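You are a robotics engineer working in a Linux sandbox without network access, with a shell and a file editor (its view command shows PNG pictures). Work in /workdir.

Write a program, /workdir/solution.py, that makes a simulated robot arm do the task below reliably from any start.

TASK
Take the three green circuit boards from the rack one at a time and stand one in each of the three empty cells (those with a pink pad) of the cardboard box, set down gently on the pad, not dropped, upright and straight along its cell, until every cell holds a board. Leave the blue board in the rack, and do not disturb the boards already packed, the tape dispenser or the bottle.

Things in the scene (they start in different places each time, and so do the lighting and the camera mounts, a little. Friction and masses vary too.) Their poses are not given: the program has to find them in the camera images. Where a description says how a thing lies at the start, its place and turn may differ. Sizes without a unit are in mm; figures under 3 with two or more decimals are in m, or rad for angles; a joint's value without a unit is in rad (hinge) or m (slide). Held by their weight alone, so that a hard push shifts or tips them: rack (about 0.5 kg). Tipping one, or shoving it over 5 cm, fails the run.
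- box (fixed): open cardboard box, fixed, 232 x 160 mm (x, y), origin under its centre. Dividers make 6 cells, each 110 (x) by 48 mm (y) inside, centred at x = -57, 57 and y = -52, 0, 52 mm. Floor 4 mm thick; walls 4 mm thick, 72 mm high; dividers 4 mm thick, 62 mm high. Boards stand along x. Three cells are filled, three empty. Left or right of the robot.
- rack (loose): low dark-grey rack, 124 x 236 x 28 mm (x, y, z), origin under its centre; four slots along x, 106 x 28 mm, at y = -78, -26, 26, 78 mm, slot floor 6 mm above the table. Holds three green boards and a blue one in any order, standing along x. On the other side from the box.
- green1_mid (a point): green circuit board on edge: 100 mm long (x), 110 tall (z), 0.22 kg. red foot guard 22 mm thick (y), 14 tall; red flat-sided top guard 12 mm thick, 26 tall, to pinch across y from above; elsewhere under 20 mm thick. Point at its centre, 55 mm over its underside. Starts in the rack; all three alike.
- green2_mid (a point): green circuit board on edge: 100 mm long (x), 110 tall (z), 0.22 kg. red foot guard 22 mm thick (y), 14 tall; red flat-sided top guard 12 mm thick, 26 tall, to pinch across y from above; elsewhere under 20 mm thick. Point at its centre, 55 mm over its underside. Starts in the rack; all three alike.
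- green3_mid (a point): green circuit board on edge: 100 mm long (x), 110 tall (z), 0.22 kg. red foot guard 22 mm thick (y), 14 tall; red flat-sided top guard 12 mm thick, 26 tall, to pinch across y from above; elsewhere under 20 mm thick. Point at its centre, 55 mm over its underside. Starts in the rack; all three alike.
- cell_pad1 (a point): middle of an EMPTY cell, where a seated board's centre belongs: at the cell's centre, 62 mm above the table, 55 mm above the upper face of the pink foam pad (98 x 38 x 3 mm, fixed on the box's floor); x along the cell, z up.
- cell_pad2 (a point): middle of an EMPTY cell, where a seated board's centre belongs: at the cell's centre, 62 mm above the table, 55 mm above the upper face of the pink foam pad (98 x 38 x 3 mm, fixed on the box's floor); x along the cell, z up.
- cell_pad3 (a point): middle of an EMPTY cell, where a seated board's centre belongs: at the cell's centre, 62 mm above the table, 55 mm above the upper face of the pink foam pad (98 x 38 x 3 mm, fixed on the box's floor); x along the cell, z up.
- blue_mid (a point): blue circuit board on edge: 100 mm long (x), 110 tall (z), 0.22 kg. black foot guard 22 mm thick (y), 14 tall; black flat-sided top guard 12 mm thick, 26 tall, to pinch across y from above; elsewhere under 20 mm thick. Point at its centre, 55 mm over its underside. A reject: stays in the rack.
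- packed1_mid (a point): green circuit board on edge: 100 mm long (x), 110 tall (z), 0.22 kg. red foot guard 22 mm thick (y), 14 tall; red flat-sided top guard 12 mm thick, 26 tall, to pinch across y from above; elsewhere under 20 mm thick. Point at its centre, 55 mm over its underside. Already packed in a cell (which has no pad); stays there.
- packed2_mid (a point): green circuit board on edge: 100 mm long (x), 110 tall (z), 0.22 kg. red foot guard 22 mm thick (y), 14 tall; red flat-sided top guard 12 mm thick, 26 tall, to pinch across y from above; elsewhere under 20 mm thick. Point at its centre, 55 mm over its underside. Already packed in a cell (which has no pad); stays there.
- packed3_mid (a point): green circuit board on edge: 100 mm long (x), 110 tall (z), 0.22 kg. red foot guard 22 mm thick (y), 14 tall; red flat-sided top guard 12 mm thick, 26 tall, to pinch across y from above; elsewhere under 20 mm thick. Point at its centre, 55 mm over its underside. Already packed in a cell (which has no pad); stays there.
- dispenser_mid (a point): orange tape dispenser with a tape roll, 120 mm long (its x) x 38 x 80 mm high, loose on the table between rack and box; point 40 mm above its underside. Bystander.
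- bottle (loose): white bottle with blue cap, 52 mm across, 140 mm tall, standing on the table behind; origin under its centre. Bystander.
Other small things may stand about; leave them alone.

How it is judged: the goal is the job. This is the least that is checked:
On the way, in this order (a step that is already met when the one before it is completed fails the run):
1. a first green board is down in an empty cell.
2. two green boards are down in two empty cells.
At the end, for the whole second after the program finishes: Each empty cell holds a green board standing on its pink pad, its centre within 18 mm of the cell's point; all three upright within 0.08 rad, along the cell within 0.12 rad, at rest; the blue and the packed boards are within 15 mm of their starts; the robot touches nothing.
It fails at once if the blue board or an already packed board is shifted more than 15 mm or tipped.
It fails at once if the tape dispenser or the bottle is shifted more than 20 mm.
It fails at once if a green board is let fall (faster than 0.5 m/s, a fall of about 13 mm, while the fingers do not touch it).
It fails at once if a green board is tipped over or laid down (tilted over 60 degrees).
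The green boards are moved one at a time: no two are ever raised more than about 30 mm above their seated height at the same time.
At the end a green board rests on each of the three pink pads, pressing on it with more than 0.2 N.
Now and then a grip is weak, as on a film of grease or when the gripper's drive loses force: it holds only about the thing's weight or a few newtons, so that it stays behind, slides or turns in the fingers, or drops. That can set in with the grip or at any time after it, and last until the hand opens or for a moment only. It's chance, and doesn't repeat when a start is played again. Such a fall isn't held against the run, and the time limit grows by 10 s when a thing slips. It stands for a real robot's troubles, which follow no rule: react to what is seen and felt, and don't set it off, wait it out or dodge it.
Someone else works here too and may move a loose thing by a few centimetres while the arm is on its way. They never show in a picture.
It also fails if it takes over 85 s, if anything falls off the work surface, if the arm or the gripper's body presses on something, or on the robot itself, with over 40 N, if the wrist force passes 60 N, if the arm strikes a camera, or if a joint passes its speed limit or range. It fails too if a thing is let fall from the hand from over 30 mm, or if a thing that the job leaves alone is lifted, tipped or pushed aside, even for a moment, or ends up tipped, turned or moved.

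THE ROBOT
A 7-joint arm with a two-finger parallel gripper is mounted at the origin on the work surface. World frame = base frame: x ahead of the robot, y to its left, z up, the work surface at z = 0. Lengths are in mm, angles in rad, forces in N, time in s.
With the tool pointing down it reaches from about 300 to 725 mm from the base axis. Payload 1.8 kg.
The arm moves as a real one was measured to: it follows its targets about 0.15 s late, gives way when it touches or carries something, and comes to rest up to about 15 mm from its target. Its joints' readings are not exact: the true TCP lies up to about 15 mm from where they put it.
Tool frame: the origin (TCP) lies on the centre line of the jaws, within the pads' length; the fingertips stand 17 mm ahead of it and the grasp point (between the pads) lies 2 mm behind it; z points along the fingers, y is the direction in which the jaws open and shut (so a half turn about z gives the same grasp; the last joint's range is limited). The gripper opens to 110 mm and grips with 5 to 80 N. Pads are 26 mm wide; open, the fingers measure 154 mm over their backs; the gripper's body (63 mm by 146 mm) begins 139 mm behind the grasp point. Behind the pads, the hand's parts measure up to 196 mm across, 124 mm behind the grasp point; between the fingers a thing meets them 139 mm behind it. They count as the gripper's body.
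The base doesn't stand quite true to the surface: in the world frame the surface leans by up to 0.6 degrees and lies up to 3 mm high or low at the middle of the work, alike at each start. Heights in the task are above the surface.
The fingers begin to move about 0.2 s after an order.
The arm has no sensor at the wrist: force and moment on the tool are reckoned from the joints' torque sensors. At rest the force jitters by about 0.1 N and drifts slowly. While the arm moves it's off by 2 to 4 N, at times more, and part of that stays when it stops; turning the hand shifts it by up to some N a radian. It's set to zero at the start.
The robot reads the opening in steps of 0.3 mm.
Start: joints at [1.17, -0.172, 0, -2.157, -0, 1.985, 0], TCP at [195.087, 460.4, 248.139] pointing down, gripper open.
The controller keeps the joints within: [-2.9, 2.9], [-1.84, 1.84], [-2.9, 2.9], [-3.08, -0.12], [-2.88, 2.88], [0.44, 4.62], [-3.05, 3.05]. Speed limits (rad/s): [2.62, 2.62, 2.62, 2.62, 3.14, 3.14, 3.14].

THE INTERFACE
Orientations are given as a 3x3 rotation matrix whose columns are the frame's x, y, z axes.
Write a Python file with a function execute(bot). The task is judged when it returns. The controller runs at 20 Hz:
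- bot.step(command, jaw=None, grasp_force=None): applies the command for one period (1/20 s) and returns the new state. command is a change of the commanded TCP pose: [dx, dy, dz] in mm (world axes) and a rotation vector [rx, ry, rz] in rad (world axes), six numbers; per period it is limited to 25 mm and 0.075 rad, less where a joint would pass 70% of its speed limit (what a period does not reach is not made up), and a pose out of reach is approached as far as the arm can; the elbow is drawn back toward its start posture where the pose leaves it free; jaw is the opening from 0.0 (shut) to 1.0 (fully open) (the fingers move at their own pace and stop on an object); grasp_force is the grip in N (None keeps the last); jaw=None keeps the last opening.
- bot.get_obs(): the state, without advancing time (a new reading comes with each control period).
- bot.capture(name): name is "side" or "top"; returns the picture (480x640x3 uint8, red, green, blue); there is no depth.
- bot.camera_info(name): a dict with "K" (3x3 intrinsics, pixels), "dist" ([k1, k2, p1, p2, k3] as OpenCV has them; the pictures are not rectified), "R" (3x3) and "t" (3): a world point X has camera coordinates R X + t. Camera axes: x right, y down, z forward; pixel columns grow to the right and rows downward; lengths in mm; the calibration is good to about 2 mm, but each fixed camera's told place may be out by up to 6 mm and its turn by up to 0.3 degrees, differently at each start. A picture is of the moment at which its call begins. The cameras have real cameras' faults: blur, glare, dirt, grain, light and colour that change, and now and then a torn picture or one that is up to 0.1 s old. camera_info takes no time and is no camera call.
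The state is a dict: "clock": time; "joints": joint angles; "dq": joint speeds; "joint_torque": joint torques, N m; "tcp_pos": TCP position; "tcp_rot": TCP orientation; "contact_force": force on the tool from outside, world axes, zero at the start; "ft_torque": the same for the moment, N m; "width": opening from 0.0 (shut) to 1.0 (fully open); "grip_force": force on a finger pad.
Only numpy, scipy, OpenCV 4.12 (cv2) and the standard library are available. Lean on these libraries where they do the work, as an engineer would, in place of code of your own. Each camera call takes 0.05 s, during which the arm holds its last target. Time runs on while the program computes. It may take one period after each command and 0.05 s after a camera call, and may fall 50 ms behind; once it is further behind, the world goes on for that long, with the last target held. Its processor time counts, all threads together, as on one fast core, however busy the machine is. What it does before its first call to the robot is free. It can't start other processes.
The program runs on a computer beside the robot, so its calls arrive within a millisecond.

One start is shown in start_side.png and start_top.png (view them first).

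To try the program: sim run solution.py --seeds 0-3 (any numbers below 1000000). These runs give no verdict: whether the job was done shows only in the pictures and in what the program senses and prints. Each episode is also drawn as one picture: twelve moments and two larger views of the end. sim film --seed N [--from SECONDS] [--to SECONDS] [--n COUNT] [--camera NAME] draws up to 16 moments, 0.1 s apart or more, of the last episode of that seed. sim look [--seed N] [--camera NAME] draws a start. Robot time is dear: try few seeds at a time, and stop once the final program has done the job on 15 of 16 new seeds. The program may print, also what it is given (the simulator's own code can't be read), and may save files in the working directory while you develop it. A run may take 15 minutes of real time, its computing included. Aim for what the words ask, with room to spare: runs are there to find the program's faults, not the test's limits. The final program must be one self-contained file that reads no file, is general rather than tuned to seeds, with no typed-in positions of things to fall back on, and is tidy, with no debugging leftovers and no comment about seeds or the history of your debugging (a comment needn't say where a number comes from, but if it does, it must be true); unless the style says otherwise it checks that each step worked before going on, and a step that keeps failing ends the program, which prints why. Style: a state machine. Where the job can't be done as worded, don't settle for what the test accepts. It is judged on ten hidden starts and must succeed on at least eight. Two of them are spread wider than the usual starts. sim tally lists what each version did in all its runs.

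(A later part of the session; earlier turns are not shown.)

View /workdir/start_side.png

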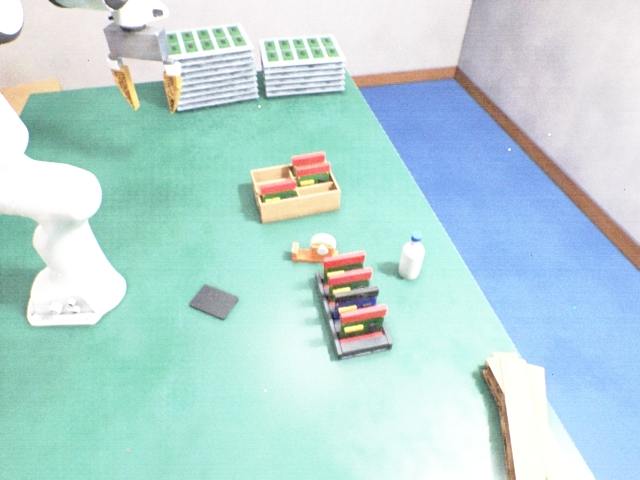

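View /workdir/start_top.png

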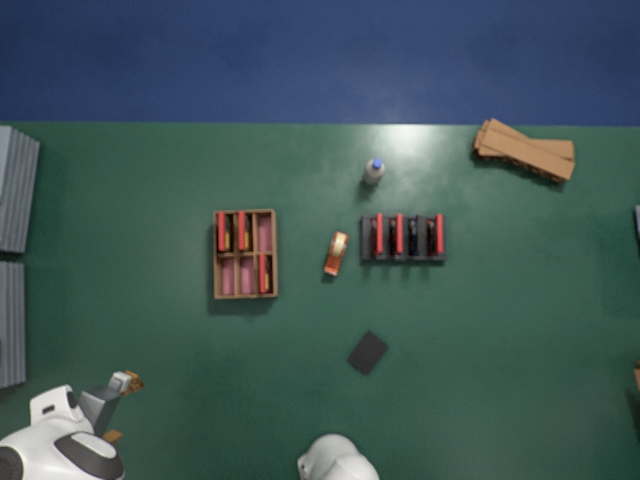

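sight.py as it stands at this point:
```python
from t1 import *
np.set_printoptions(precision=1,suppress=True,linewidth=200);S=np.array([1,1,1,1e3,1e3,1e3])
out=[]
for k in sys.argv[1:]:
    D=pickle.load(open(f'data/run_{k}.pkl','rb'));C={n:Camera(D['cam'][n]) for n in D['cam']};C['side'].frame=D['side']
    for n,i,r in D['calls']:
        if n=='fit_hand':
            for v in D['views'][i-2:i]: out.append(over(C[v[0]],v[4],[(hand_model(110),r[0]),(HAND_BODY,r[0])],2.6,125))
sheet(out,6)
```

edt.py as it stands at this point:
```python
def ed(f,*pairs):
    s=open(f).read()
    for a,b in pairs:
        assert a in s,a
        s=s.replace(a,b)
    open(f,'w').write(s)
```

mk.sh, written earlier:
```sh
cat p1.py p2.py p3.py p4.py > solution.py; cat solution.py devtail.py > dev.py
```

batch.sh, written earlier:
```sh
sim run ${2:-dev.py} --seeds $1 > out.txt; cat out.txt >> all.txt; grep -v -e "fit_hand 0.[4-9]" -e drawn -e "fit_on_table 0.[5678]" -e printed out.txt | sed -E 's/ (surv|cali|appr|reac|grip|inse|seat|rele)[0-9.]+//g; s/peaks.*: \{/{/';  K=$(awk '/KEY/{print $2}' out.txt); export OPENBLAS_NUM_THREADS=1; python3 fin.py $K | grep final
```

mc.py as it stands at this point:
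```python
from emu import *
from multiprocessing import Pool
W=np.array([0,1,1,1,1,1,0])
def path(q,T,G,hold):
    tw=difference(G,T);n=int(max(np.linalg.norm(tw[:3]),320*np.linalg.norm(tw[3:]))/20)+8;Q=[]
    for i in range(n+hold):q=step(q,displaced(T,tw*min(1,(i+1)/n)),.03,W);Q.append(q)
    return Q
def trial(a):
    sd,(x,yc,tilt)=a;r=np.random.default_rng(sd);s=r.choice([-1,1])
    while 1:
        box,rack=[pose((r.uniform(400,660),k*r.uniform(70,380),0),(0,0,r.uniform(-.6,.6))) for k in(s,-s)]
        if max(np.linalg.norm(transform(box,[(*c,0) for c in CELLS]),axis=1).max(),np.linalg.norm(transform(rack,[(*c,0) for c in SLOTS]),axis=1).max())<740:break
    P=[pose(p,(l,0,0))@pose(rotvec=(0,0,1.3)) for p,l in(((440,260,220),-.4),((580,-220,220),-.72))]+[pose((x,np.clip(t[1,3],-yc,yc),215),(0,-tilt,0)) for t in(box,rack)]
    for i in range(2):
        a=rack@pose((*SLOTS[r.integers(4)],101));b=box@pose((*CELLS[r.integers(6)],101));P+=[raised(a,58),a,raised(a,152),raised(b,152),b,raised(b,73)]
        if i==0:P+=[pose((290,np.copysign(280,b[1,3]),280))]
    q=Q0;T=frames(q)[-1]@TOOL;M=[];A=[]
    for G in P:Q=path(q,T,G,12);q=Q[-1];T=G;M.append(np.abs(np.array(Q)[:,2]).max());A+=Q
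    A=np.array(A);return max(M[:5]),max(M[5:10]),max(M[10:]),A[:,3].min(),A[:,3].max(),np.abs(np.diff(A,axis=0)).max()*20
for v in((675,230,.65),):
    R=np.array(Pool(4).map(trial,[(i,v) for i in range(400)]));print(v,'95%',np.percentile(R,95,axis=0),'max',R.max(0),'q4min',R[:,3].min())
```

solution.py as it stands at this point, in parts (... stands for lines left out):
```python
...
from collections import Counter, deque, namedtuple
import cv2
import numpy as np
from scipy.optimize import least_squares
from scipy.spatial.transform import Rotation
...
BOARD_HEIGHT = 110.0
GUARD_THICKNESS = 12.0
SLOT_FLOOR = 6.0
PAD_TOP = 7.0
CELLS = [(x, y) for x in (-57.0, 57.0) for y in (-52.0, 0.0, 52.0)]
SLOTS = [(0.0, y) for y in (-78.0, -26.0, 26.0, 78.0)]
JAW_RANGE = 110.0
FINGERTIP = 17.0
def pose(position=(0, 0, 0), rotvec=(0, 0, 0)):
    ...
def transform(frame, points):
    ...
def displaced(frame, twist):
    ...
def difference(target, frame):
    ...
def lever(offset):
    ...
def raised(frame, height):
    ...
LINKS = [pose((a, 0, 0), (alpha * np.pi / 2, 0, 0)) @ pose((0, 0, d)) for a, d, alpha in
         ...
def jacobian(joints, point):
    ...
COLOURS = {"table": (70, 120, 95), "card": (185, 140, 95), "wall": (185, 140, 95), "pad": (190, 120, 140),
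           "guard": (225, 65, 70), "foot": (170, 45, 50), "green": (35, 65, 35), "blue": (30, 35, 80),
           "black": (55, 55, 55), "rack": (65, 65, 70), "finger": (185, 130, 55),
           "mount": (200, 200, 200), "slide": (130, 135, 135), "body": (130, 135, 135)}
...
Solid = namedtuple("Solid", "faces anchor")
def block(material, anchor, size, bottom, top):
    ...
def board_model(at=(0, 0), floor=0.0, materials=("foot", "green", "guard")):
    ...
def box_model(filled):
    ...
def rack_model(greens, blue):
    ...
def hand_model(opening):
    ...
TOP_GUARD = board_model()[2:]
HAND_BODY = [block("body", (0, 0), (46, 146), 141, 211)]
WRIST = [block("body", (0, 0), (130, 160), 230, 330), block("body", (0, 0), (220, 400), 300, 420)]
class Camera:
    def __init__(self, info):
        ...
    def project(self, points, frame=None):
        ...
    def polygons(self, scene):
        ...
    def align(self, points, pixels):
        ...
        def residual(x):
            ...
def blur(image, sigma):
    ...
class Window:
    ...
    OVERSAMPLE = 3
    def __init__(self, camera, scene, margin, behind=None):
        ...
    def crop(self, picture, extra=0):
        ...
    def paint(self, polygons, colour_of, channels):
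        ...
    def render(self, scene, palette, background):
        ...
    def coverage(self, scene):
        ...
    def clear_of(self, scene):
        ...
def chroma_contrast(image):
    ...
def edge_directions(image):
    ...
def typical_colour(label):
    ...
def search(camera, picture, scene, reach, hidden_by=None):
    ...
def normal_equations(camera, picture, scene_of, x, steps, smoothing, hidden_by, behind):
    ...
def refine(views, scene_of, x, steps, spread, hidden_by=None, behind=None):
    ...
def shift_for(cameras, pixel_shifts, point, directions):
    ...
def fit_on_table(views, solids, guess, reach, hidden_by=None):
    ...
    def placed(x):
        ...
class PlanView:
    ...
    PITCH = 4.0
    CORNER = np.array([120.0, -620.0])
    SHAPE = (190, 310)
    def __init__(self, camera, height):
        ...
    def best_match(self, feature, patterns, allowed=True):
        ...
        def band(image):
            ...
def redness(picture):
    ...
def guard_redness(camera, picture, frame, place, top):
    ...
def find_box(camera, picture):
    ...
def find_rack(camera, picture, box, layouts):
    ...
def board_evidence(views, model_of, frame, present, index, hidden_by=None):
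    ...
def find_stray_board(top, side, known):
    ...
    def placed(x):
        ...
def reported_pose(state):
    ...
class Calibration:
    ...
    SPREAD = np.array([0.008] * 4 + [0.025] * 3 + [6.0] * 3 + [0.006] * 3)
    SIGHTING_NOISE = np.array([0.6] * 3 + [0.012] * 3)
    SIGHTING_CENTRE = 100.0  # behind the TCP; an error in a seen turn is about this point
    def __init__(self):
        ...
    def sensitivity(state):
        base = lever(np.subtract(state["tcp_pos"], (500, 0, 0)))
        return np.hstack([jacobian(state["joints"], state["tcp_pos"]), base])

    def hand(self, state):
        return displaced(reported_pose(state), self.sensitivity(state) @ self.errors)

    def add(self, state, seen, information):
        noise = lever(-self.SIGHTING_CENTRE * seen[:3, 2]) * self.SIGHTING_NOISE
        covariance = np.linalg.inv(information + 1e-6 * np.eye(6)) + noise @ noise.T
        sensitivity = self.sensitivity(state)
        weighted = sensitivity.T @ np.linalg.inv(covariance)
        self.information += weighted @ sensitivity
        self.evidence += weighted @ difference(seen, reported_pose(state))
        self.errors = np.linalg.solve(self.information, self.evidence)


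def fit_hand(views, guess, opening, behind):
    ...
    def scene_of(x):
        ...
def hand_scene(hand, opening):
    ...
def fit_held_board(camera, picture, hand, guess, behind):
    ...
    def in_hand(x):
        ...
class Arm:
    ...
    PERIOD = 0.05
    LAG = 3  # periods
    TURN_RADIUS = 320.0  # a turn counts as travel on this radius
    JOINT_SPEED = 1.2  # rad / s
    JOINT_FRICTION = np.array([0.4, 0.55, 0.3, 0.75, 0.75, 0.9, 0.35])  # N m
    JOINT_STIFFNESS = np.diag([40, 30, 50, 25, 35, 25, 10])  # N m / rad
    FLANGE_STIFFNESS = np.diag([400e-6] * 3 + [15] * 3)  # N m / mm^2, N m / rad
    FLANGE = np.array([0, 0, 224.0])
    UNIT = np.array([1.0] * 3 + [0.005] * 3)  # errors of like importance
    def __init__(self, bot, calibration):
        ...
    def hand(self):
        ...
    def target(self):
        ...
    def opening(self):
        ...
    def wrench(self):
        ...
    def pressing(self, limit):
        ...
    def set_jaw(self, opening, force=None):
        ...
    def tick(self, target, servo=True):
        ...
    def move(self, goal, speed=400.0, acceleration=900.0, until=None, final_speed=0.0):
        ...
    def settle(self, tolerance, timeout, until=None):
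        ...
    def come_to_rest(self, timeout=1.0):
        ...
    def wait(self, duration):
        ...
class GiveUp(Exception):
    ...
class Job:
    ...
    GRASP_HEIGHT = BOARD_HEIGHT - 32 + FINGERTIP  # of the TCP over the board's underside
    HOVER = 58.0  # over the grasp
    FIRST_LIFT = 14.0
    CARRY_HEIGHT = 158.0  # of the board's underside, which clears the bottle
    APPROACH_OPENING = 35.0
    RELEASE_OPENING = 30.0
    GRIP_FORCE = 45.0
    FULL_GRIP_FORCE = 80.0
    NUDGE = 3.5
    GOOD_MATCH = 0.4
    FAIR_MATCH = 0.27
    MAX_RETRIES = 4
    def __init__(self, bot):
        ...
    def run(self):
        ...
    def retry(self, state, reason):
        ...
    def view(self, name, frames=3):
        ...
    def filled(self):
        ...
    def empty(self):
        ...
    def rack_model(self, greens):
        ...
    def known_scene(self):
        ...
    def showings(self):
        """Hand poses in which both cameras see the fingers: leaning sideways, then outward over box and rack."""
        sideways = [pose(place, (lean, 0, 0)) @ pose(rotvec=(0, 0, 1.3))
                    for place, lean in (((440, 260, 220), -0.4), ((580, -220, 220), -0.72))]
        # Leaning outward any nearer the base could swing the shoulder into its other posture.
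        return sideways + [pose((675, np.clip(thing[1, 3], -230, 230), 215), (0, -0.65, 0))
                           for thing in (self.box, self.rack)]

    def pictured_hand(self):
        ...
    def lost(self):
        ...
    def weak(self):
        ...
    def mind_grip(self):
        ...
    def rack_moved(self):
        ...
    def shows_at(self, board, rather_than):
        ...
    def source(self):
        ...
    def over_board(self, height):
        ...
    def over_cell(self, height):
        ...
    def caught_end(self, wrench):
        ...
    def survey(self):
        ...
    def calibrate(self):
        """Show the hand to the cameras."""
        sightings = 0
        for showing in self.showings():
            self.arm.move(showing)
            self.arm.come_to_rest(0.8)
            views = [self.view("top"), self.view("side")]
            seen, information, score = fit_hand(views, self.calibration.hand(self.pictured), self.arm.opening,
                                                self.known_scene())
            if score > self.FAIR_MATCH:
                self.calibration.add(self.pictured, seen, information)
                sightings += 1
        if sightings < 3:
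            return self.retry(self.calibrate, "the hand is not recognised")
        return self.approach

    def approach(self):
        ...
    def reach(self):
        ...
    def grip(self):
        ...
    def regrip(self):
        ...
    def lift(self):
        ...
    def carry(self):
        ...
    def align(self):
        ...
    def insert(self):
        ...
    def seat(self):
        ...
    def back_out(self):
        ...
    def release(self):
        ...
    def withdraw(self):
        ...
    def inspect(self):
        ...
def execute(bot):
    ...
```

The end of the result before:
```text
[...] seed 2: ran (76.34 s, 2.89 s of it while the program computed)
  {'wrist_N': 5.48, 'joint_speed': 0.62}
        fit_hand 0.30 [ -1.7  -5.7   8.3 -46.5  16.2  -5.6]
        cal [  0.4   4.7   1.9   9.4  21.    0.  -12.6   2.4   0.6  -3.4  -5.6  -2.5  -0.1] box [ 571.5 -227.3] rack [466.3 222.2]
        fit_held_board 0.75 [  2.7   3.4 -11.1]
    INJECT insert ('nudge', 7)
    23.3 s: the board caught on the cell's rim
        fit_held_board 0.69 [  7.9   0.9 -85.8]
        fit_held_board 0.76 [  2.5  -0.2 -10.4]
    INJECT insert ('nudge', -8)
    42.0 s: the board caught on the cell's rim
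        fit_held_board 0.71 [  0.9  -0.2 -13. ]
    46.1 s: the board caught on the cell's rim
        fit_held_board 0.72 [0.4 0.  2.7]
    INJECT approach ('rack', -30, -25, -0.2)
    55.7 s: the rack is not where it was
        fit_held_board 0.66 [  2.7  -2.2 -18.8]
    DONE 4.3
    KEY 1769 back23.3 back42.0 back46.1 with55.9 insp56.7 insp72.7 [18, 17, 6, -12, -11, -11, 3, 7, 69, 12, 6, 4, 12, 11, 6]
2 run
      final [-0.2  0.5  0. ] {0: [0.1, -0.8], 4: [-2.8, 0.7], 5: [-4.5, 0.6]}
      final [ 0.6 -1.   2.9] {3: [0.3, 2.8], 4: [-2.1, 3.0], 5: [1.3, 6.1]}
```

```bash
cd /workdir; export OPENBLAS_NUM_THREADS=1; grep fit_hand out.txt; python3 sight.py 1769 33863 18836 34355
```

View /workdir/a.png

```text
        fit_hand 0.75 [-10.7  15.6  -5.2  11.5  34.7  11.9]
        fit_hand 0.49 [-6.2 -1.4  1.6 -8.6 13.3 -1.2]
        fit_hand 0.51 [-1.9 -1.   3.1 31.1  7.   8.2]
        fit_hand 0.73 [-0.6  4.  -1.7  9.4 13.5  5.8]
        fit_hand 0.71 [-1.4 11.7 -7.3 27.3 20.   2.3]
        fit_hand 0.30 [ -1.7  -5.7   8.3 -46.5  16.2  -5.6]
        fit_hand 0.69 [ 1.1  0.3 -0.3 13.3 -1.3 -2.6]
        fit_hand 0.64 [-1.6  1.   3.6 10.1 -5.9 11.7]
```

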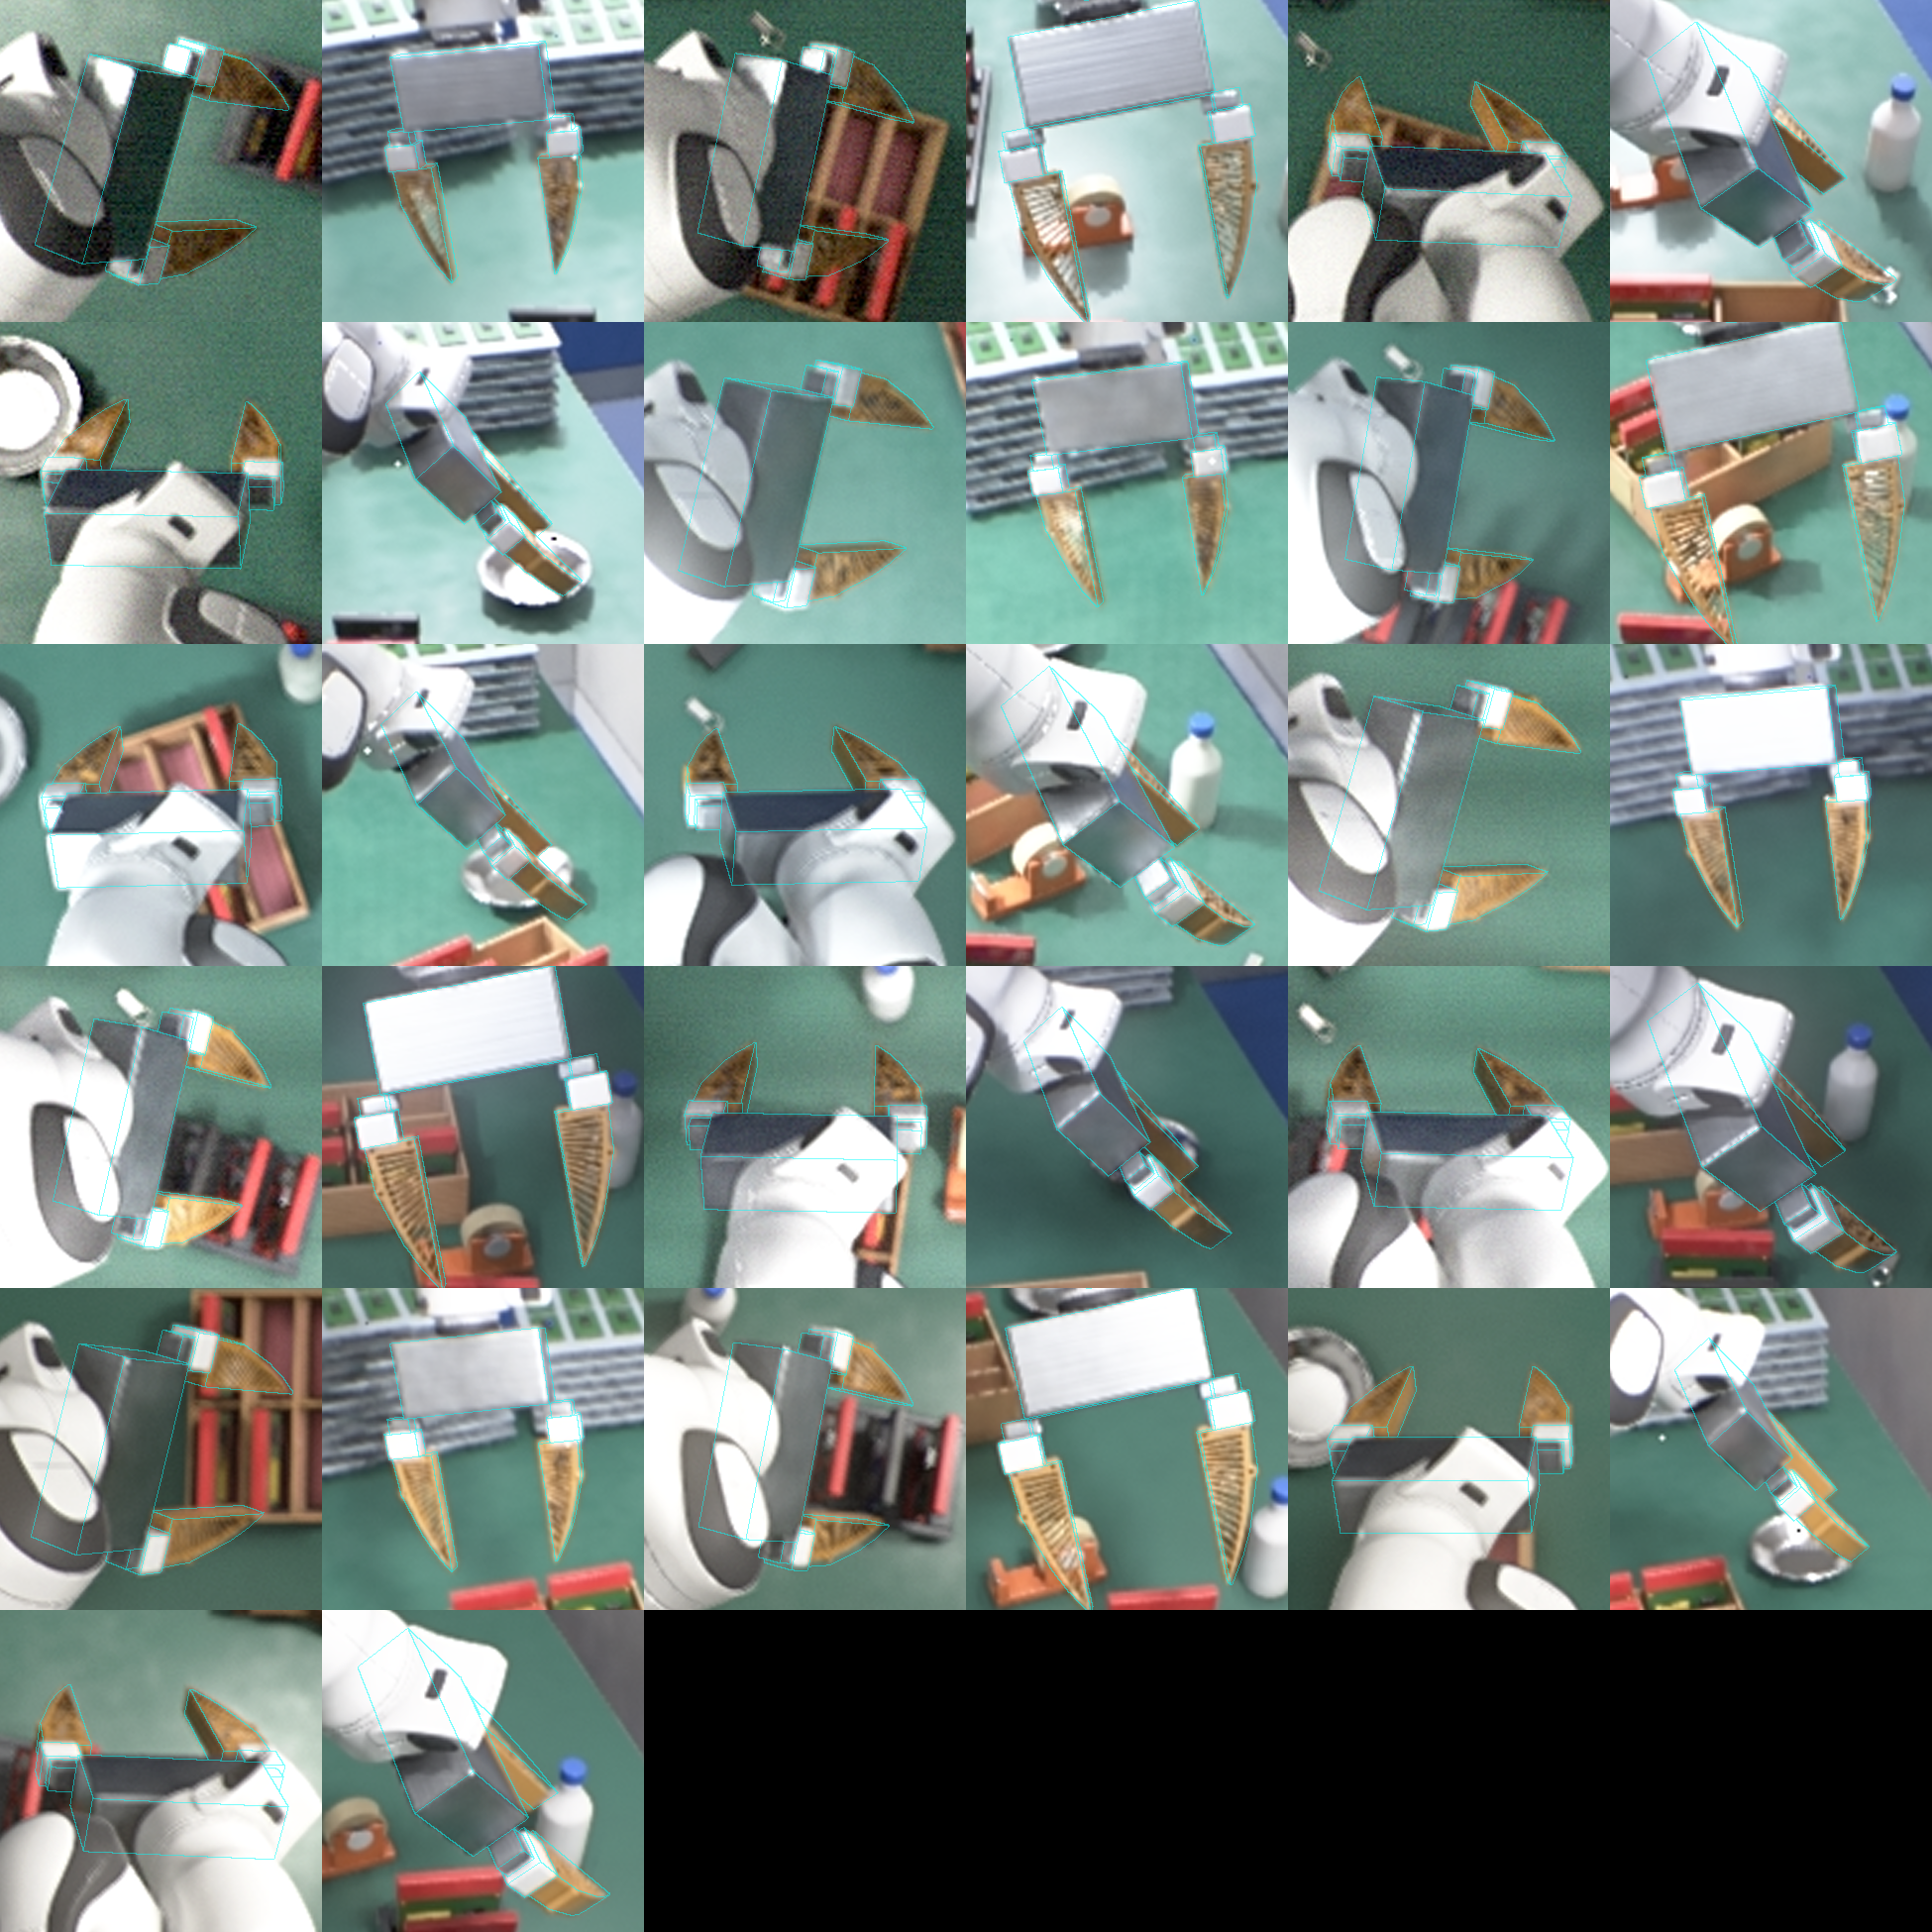

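```bash
cd /workdir; export OPENBLAS_NUM_THREADS=1; python3 - <<'E'
from edt import ed
ed('p4.py',("220), -0.4)","220), -0.55)"),("-0.72)","-0.95)"),("self.pictured, seen, information)","self.pictured, seen, information, score)"))
ed('mc.py',("220),-.4)","220),-.55)"),("-.72)","-.95)"),("range(400)","range(240)"))
ed('p2.py',("def add(self, state, seen, information):\n",'def add(self, state, seen, information, score):\n        """Take in a sighting of the hand; a poor match counts for less."""\n'),("* self.SIGHTING_NOISE\n","* self.SIGHTING_NOISE * max(1, 0.5 / score) ** 2\n"))
E
python3 mc.py; sh mk.sh; sh batch.sh 2-2; grep fit_hand out.txt; sh batch.sh 114-116; grep fit_hand out.txt; awk 'length>120' solution.py; sed -n '/^class Job/,$p' solution.py
```

```text
(675, 230, 0.65) 95% [ 0.43  0.48  0.64 -2.41 -1.06  2.47] max [ 0.43  0.62  0.77 -2.39 -0.95  2.82] q4min -2.8186865800436895
seed 2: ran (63.2 s, 2.35 s of it while the program computed)
  {'wrist_N': 3.59, 'joint_speed': 0.61}
        fit_hand 0.31 [ 2.  -0.6 -1.2  7.1 13.7 11.4]
        cal [ 3.   5.1  0.5  6.2 20.2  0.4 -8.7  2.7  1.3 -1.4 -0.7  1.5  1.1] box [ 571.5 -227.3] rack [466.3 222.2]
    17.6 s: the board stayed behind
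        fit_held_board 0.79 [  1.7   6.3 -20.3]
        fit_held_board 0.77 [  2.6   1.2 -26.8]
        fit_held_board 0.70 [-0.5  0.9  0.3]
    DONE 3.6
    KEY 1769 regr17.7 insp59.6 [18, 17, 6, -12, -11, -11, 4, 7, 5, 12, 11, 7]
1 run
      final [ 0.6 -0.7  4.2] {3: [0.3, 0.6], 4: [-0.4, 1.2], 5: [-0.7, 3.8]}
        fit_hand 0.73 [-1.8  7.3 -3.2 -1.9 15.9 -4.2]
        fit_hand 0.31 [ 2.  -0.6 -1.2  7.1 13.7 11.4]
        fit_hand 0.72 [ 2.8 -3.6  0.9 -4.6 -7.9 -2.5]
        fit_hand 0.64 [ 0.5 -0.8  0.7 -3.9 -7.9  9.2]
seed 114: ran (59.02 s, 2.42 s of it while the program computed)
  {'wrist_N': 3.65, 'joint_speed': 0.56}
        cal [  1.9   5.3  -2.5   1.2  25.3   0.3 -19.7  -4.8  -4.7   0.9  -1.5   2.3   3.4] box [504.9 129.9] rack [ 581.9 -251.1]
        fit_held_board 0.63 [-2.7  0.1 15.1]
        fit_held_board 0.55 [  0.4   1.4 -14.5]
        fit_held_board 0.56 [-0.8 -1.9 31. ]
    DONE 2.1
    KEY 5992 insp55.5 [16, -15, 20, -12, -14, 16, 9, 9, 8, 13, 13, 11]
seed 115: ran (59.54 s, 2.84 s of it while the program computed)
  {'wrist_N': 5.39, 'joint_speed': 0.61}
        cal [  2.    4.7   2.3  -1.   24.5   3.5 -15.   -0.2  -0.8  -0.3  -5.6   1.6   1.5] box [565.8 291.3] rack [ 564.3 -100.7]
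        fit_held_board 0.82 [-3.1  1.8  5.1]
        fit_held_board 0.81 [-3.1  2.1  3.7]
        fit_held_board 0.65 [-1.9  1.1 -6.9]
    DONE 2.7
    KEY 28449 insp55.9 [19, 13, -22, -21, 19, -22, 7, 5, 12, 13, 14, 14]
seed 116: ran (59.97 s, 2.67 s of it while the program computed)
  {'wrist_N': 3.92, 'joint_speed': 0.62}
        cal [  0.7  -0.9   0.9  -7.6  27.7   3.3 -14.5  -3.4   5.2   1.9  -4.9   4.1  -2.2] box [ 485.1 -179.5] rack [640.  108.6]
        fit_held_board 0.78 [-1.2  0.9 -7.5]
        fit_held_board 0.70 [  1.7   0.4 -11.1]
        fit_held_board 0.63 [  1.2   0.4 -18.5]
    DONE 0.9
    KEY 34973 insp56.4 [19, 13, -12, -13, 13, -12, 6, 5, 3, 8, 8, 9]
3 run
      final [ 0.4 -0.6 -2.2] {1: [1.1, 0.4], 3: [-0.9, -1.2], 4: [0.2, 0.3]}
      final [0.5 0.7 3.5] {2: [1.4, 0.5], 3: [-0.2, -1.5], 5: [1.1, -0.3]}
      final [ 0.4 -0.1  4. ] {2: [1.1, -0.3], 3: [-0.4, 0.6], 5: [-0.1, -0.1]}
        fit_hand 0.72 [-11.2  -0.4  -3.8   7.6  27.1   4.9]
        fit_hand 0.54 [ 1.  -1.8  1.1 -9.9  9.5  5.8]
        fit_hand 0.69 [-0.2 -1.9  1.7  1.6 -0.5  0.9]
        fit_hand 0.66 [-0.3 -2.7  0.7 -8.4  0.3 -4.1]
        fit_hand 0.45 [ -8.    5.5  -6.2 -11.5  33.9   8.6]
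        fit_hand 0.59 [ 2.6 -0.9 -0.6 14.2  0.   8.7]
        fit_hand 0.72 [-0.1 -0.3  0.4  8.9 -1.6 -5.2]
        fit_hand 0.76 [-0.7 -1.1  2.   3.5 -2.7 -1.4]
        fit_hand 0.75 [-10.4  11.   -4.4   8.8  29.1  -3.3]
        fit_hand 0.58 [-4.   0.7 -0.9  8.2 18.2  5.2]
        fit_hand 0.74 [ -2.   -2.8   2.   -0.8  12.4 -10.4]
        fit_hand 0.48 [ 0.2 -2.2 -1.  -7.5 -3.   2.1]
        if not self.arm.move(raised(self.over_board(0), self.CARRY_HEIGHT - self.source[2, 3]), 220, 400, self.mind_grip):
class Job:
    """The state machine: each state is a method that returns the next state, or None when done.

    survey -> calibrate -> (approach -> reach -> grip -> lift -> carry -> align -> insert -> seat -> release)
    for each board -> inspect.  A step that fails leads through back_out or withdraw to a new look.
    """
    GRASP_HEIGHT = BOARD_HEIGHT - 32 + FINGERTIP  # of the TCP over the board's underside
    HOVER = 58.0  # over the grasp
    FIRST_LIFT = 14.0
    CARRY_HEIGHT = 158.0  # of the board's underside, which clears the bottle
    APPROACH_OPENING = 35.0
    RELEASE_OPENING = 30.0
    GRIP_FORCE = 45.0
    FULL_GRIP_FORCE = 80.0
    NUDGE = 3.5
    GOOD_MATCH = 0.4
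    FAIR_MATCH = 0.27
    MAX_RETRIES = 4

    def __init__(self, bot):
        self.bot = bot
        self.cameras = {name: Camera(bot.camera_info(name)) for name in ("top", "side")}
        self.calibration = Calibration()
        self.arm = Arm(bot, self.calibration)
        self.pictured = None  # the robot's state in the latest view
        self.box = self.rack = None  # poses
        self.packed, self.placed = set(), set()  # cells filled at the start, and since
        self.greens, self.blue = set(), None  # slots of the rack
        self.slot = self.cell = None  # where the board in work comes from and goes to
        self.stray = None  # its pose, if it was last seen in neither
        self.in_hand = None  # its pose in the hand
        self.gripped_at = None  # height of the TCP over its underside when the fingers closed
        self.nudge = 0.0  # correction along the cell, learnt by touching the rim
        self.across = 0.0  # error of the hand's place across the cells, learnt by touching the pads
        self.retries = Counter()

    def run(self):
        state = self.survey
        while state:
            state = state()

    def retry(self, state, reason):
        self.retries[reason] += 1
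        if self.retries[reason] > self.MAX_RETRIES:
            raise GiveUp(f"time after time, {reason}")
        print(f"{self.arm.state['clock']:.1f} s: {reason}")
        return state

    def view(self, name, frames=3):
        """A camera and the mean of several of its pictures, each pixel's extremes left out."""
        states, pictures = zip(*((self.bot.get_obs(), self.bot.capture(name)) for _ in range(frames)))
        self.pictured, stack = states[frames // 2], np.array(pictures)
        return self.cameras[name], (stack.sum(0, np.float32) - stack.min(0) - stack.max(0)) / (frames - 2)

    @property
    def filled(self):
        return self.packed | self.placed

    @property
    def empty(self):
        return set(range(len(CELLS))) - self.filled

    def rack_model(self, greens):
        return rack_model(greens, self.blue)

    def known_scene(self):
        things = [(self.rack_model(self.greens), self.rack), (box_model(self.filled), self.box)]
        eye = self.cameras["side"].frame[:3, 3]
        return sorted(things, key=lambda thing: -np.linalg.norm(thing[1][:3, 3] - eye))

    def showings(self):
        """Hand poses in which both cameras see the fingers: leaning sideways, then outward over box and rack."""
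        sideways = [pose(place, (lean, 0, 0)) @ pose(rotvec=(0, 0, 1.3))
                    for place, lean in (((440, 260, 220), -0.55), ((580, -220, 220), -0.95))]
        # Leaning outward any nearer the base could swing the shoulder into its other posture.
        return sideways + [pose((675, np.clip(thing[1, 3], -230, 230), 215), (0, -0.65, 0))
                           for thing in (self.box, self.rack)]

    def pictured_hand(self):
        return hand_scene(self.calibration.hand(self.pictured), self.arm.opening)

    def lost(self):
        return self.arm.opening < GUARD_THICKNESS / 2

    def weak(self):
        return self.lost() or self.arm.state["grip_force"] < 0.3 * self.GRIP_FORCE

    def mind_grip(self):
        """Squeeze harder if the grip slackens or the guard nears the fingertips; True once the board is lost."""
        if self.weak() or self.arm.opening < 0.7 * GUARD_THICKNESS:
            self.arm.set_jaw(0, self.FULL_GRIP_FORCE)
        return self.lost()

    def rack_moved(self):
        rack, score = fit_on_table([self.view("side")], self.rack_model(self.greens), self.rack, 30,
                                   self.pictured_hand())
        place = (*SLOTS[self.slot], 0)
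        return score < self.GOOD_MATCH or np.linalg.norm(transform(rack, place) - transform(self.rack, place)) > 6

    def shows_at(self, board, rather_than):
        """Whether the side camera sees the gripped board at the one pose rather than at the other."""
        side = self.view("side")
        first, second = (search(*side, [(TOP_GUARD, frame)], 1, self.pictured_hand())[1]
                         for frame in (board, rather_than))
        return first > second

    @property
    def source(self):
        """Where the board in work stands before it is picked."""
        return self.rack @ pose((*SLOTS[self.slot], SLOT_FLOOR)) if self.stray is None else self.stray

    def over_board(self, height):
        """The hand pose this far over the grasp of the board in work."""
        return self.source @ pose((0, 0, self.GRASP_HEIGHT + height))

    def over_cell(self, height):
        """The hand pose that has the held board upright over its cell, its underside at this height."""
        x, y = CELLS[self.cell]
        return self.box @ pose((x + self.nudge, y, height)) @ np.linalg.inv(self.in_hand)

    def caught_end(self, wrench):
        """Which end of the board (+1 or -1) is on the rim: the moment tells, and walls are higher than dividers."""
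        force, moment = wrench.reshape(2, 3) @ self.box[:3, :3]
        wrist_over_foot = 380.0
        by_moment = -(moment[1] + wrist_over_foot * force[0]) / (50 * max(force[2], 1.0))
        on_wall = (self.arm.hand[2, 3] - self.gripped_at - 66) / 4
        return np.sign(np.clip(by_moment, -1, 1) + np.clip(on_wall, -1.2, 1.2) * np.sign(CELLS[self.cell][0]))

    # States

    def survey(self):
        """Find the box, the rack and what they hold, and bring the two cameras to agree."""
        top, side = views = [self.view("top", 5), self.view("side", 5)]
        box, filled = find_box(*top)
        box, box_score = fit_on_table([top], box_model(filled), box, 4)
        rack, (self.greens, self.blue) = find_rack(*top, box, [({0, 1, 2, 3} - {i}, i) for i in range(4)])
        rack, rack_score = fit_on_table([top], self.rack_model(self.greens), rack, 4)
        side_box, side_box_score = fit_on_table([side], box_model(filled), box, 10)
        side_rack, side_rack_score = fit_on_table([side], self.rack_model(self.greens), rack, 10)
        if min(box_score, rack_score, side_box_score, side_rack_score) < self.GOOD_MATCH:
            return self.retry(self.survey, "the box and the rack are not both recognised")

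        marks = [(x, y, 70) for x in (-40, 40) for y in (-40, 40)]
        side[0].align(np.vstack([transform(frame, marks) for frame in (box, rack)]),
                      side[0].project([transform(frame, marks) for frame in (side_box, side_rack)]))
        evidence = [board_evidence(views, box_model, box, filled, i) for i in range(len(CELLS))]
        self.packed = set(np.argsort(evidence)[3:].tolist())
        self.box, self.rack = box, rack
        return self.calibrate

    def calibrate(self):
        """Show the hand to the cameras."""
        sightings = 0
        for showing in self.showings():
            self.arm.move(showing)
            self.arm.come_to_rest(0.8)
            views = [self.view("top"), self.view("side")]
            seen, information, score = fit_hand(views, self.calibration.hand(self.pictured), self.arm.opening,
                                                self.known_scene())
            if score > self.FAIR_MATCH:
                self.calibration.add(self.pictured, seen, information, score)
                sightings += 1
        if sightings < 3:
            return self.retry(self.calibrate, "the hand is not recognised")
        return self.approach

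    def approach(self):
        """Hover over the next board and see that the rack is still in its place."""
        if self.stray is None:
            self.slot = min(self.greens)
        self.arm.set_jaw(self.APPROACH_OPENING)
        self.arm.move(self.over_board(self.HOVER))
        self.arm.settle(2.0, 1.0)
        if self.stray is None and self.rack_moved():
            return self.retry(self.withdraw, "the rack is not where it was")
        return self.reach

    def reach(self):
        """Lower the open fingers around the top guard."""
        blocked = self.arm.pressing(5.0)
        if not (self.arm.move(self.over_board(0), 70, 200, blocked) and self.arm.settle(1.2, 0.5, blocked)):
            return self.retry(self.withdraw, "the fingers met something on the way down")
        if self.stray is None and self.rack_moved():
            return self.retry(self.withdraw, "the rack is not where it was")
        return self.grip

    def grip(self):
        """Pinch the top guard and feel that it is firmly held."""
        self.arm.set_jaw(0, self.GRIP_FORCE)
        self.arm.wait(0.55)
        if self.lost() or self.arm.opening > 1.5 * GUARD_THICKNESS:
            return self.retry(self.withdraw, "the fingers did not close on the top guard")
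        if self.weak():
            return self.retry(self.regrip, "the grip is weak")
        self.gripped_at = (np.linalg.inv(self.source) @ self.arm.hand)[2, 3]
        self.in_hand, self.nudge = pose((0, self.across, -self.gripped_at)), 0.0
        return self.lift

    def regrip(self):
        """Stand the board back where it was and let go of it."""
        standing = self.arm.pressing(5.0)
        if self.arm.move(self.over_board(0), 30, 200, standing):
            self.arm.settle(1.2, 0.3, standing)
        self.arm.set_jaw(self.APPROACH_OPENING)
        self.arm.wait(0.45)
        return self.reach

    def lift(self):
        """Raise the board, checking while its foot is still in the slot that it comes along."""
        if not self.arm.move(self.over_board(self.FIRST_LIFT), 60, 200, self.weak):
            return self.retry(self.regrip, "the grip gave way")
        self.arm.settle(1.5, 0.2)
        if not self.shows_at(raised(self.source, self.FIRST_LIFT), self.source) or self.weak():
            return self.retry(self.regrip, "the board stayed behind")
        if not self.arm.move(raised(self.over_board(0), self.CARRY_HEIGHT - self.source[2, 3]), 220, 400, self.mind_grip):
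            return self.retry(self.withdraw, "the board slipped out on the way up")
        self.greens.discard(self.slot)
        return self.carry

    def carry(self):
        """Go to the empty cell farthest from the side camera, so that this board hides no later one."""
        self.cell = max(self.empty, key=lambda i: CELLS[i][1])
        if self.arm.move(self.over_cell(self.CARRY_HEIGHT), 400, 700, self.mind_grip):
            self.arm.settle(2.5, 0.6, self.mind_grip)
        return self.align

    def align(self):
        """See how the board sits in the fingers."""
        self.arm.come_to_rest()
        side = self.view("side")
        if self.lost():
            return self.retry(self.withdraw, "the board slipped out on the way to its cell")
        in_hand, score = fit_held_board(*side, self.calibration.hand(self.pictured), self.in_hand,
                                        self.known_scene())
        if score < self.FAIR_MATCH:
            return self.retry(self.align, "the held board is not recognised")
        if in_hand[2, 3] < -self.gripped_at - 8:
            self.arm.set_jaw(0, self.FULL_GRIP_FORCE)
        self.in_hand = in_hand
        return self.insert

    def insert(self):
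        """Lower the board without a halt, which would upset the arm's aim, until it touches."""
        arm = self.arm
        for height, speed, final_speed, force in [(130, 65, 65, 6.0), (95, 65, 45, 5.0),
                                                  (PAD_TOP + 9, 45, 15, 4.0), (PAD_TOP - 16, 15, 0, 3.5)]:
            unloaded, touching = arm.wrench, arm.pressing(force)
            if not arm.move(self.over_cell(height), speed, 200, lambda: touching() or self.mind_grip(), final_speed):
                break
        else:
            return self.retry(self.back_out, "the board did not meet the pad")
        arm.wait(0.2)
        if self.lost():
            return self.retry(self.withdraw, "the board slipped out over its cell")
        if (arm.hand @ self.in_hand)[2, 3] > 45:
            self.nudge -= self.NUDGE * self.caught_end(arm.wrench - unloaded)
            if abs(self.nudge) > 2.5 * self.NUDGE:
                self.nudge = -np.copysign(self.NUDGE, self.nudge)
            return self.retry(self.back_out, "the board caught on the cell's rim")
        return self.seat

    def seat(self):
        """A board that stops early has either slid down in the fingers onto the pad, or is stuck above it."""
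        felt = self.arm.hand @ self.in_hand
        seen_gap, gripped_gap = felt[2, 3] - PAD_TOP, self.arm.hand[2, 3] - self.gripped_at - PAD_TOP
        if min(seen_gap, gripped_gap) > 8 and self.shows_at(felt, raised(felt, -seen_gap)):
            return self.retry(self.back_out, "the board stuck above the pad")
        if abs(gripped_gap) < 6:
            # The board has not slid, so the gap is an error along the side camera's line of sight.
            sight = (felt[:3, 3] - self.cameras["side"].frame[:3, 3]) @ self.box[:3, :3]
            self.across = np.clip(self.across - 0.8 * seen_gap * sight[1] / sight[2], -7, 7)
        return self.release

    def back_out(self):
        """Take the board back up for a new look at it."""
        height = (self.arm.target @ self.in_hand)[2, 3]
        self.arm.move(raised(self.arm.target, self.CARRY_HEIGHT - height), 150, 300, self.mind_grip)
        return self.align

    def release(self):
        """Let go, rise clear and see that the board stands in its cell."""
        self.arm.set_jaw(self.RELEASE_OPENING)
        self.arm.wait(0.45)
        if self.arm.opening < self.RELEASE_OPENING - 6:
            return self.retry(self.release, "the fingers did not open")
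        self.arm.move(raised(self.arm.target, self.HOVER + 15), 120, 300)
        if board_evidence([self.view("side")], box_model, self.box, self.filled, self.cell,
                          self.pictured_hand()) < 0:
            return self.retry(self.inspect, "the board does not show in its cell")
        self.placed.add(self.cell)
        self.stray = None
        return self.approach if self.greens else self.inspect

    def withdraw(self):
        """Open the hand and rise clear of the boards."""
        self.arm.set_jaw(self.APPROACH_OPENING)
        self.arm.wait(0.4)
        self.arm.move(raised(self.arm.target, max(0, 180 - self.arm.target[2, 3])), 150, 400)
        return self.inspect

    def inspect(self):
        """With the arm out of the way, find the rack anew and account for all three boards."""
        self.arm.move(pose((290, np.copysign(280, self.arm.hand[1, 3]), 280)))
        self.arm.wait(0.2)
        top, side = views = [self.view("top", 4), self.view("side", 4)]
        solids = self.rack_model(self.greens)
        turned = max((self.rack @ pose(rotvec=(0, 0, yaw)) for yaw in np.linspace(-0.36, 0.36, 7)),
                     key=lambda frame: search(*top, [(solids, frame)], 30)[1])
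        rack, score = fit_on_table(views, solids, turned, 30)
        if self.empty:
            if score < self.FAIR_MATCH:
                return self.retry(self.inspect, "the rack is not recognised")
            self.rack = rack
            self.greens.discard(self.slot)
            if board_evidence(views, self.rack_model, rack, self.greens, self.slot) > 0.08:
                self.greens.add(self.slot)
        self.placed = {i for i in self.placed if board_evidence(views, box_model, self.box, self.filled, i) > 0}

        self.stray = None
        if len(self.greens) < len(self.empty):
            board, score = find_stray_board(top, side, self.known_scene())
            guard = np.linalg.inv(self.box) @ board @ pose((0, 0, BOARD_HEIGHT))
            if score < self.GOOD_MATCH or guard[2, 3] < 90:
                return self.retry(self.inspect, "a board is not found standing anywhere")
            for i in self.empty:
                error = difference(guard, pose((*CELLS[i], PAD_TOP + BOARD_HEIGHT)))
                if np.all(np.abs(error) < (9, 14, 6, 0.25, 0.1, 0.08)):
                    self.placed.add(i)
                    break
            else:
                self.stray = board
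        if self.stray is not None or self.greens and self.empty:
            return self.approach
        return self.retry(self.inspect, "a cell is still empty") if self.empty else None


def execute(bot):
    try:
        Job(bot).run()
        print("Done: every cell holds a board.")
    except GiveUp as reason:
        print(f"Stopped: {reason}.")
```

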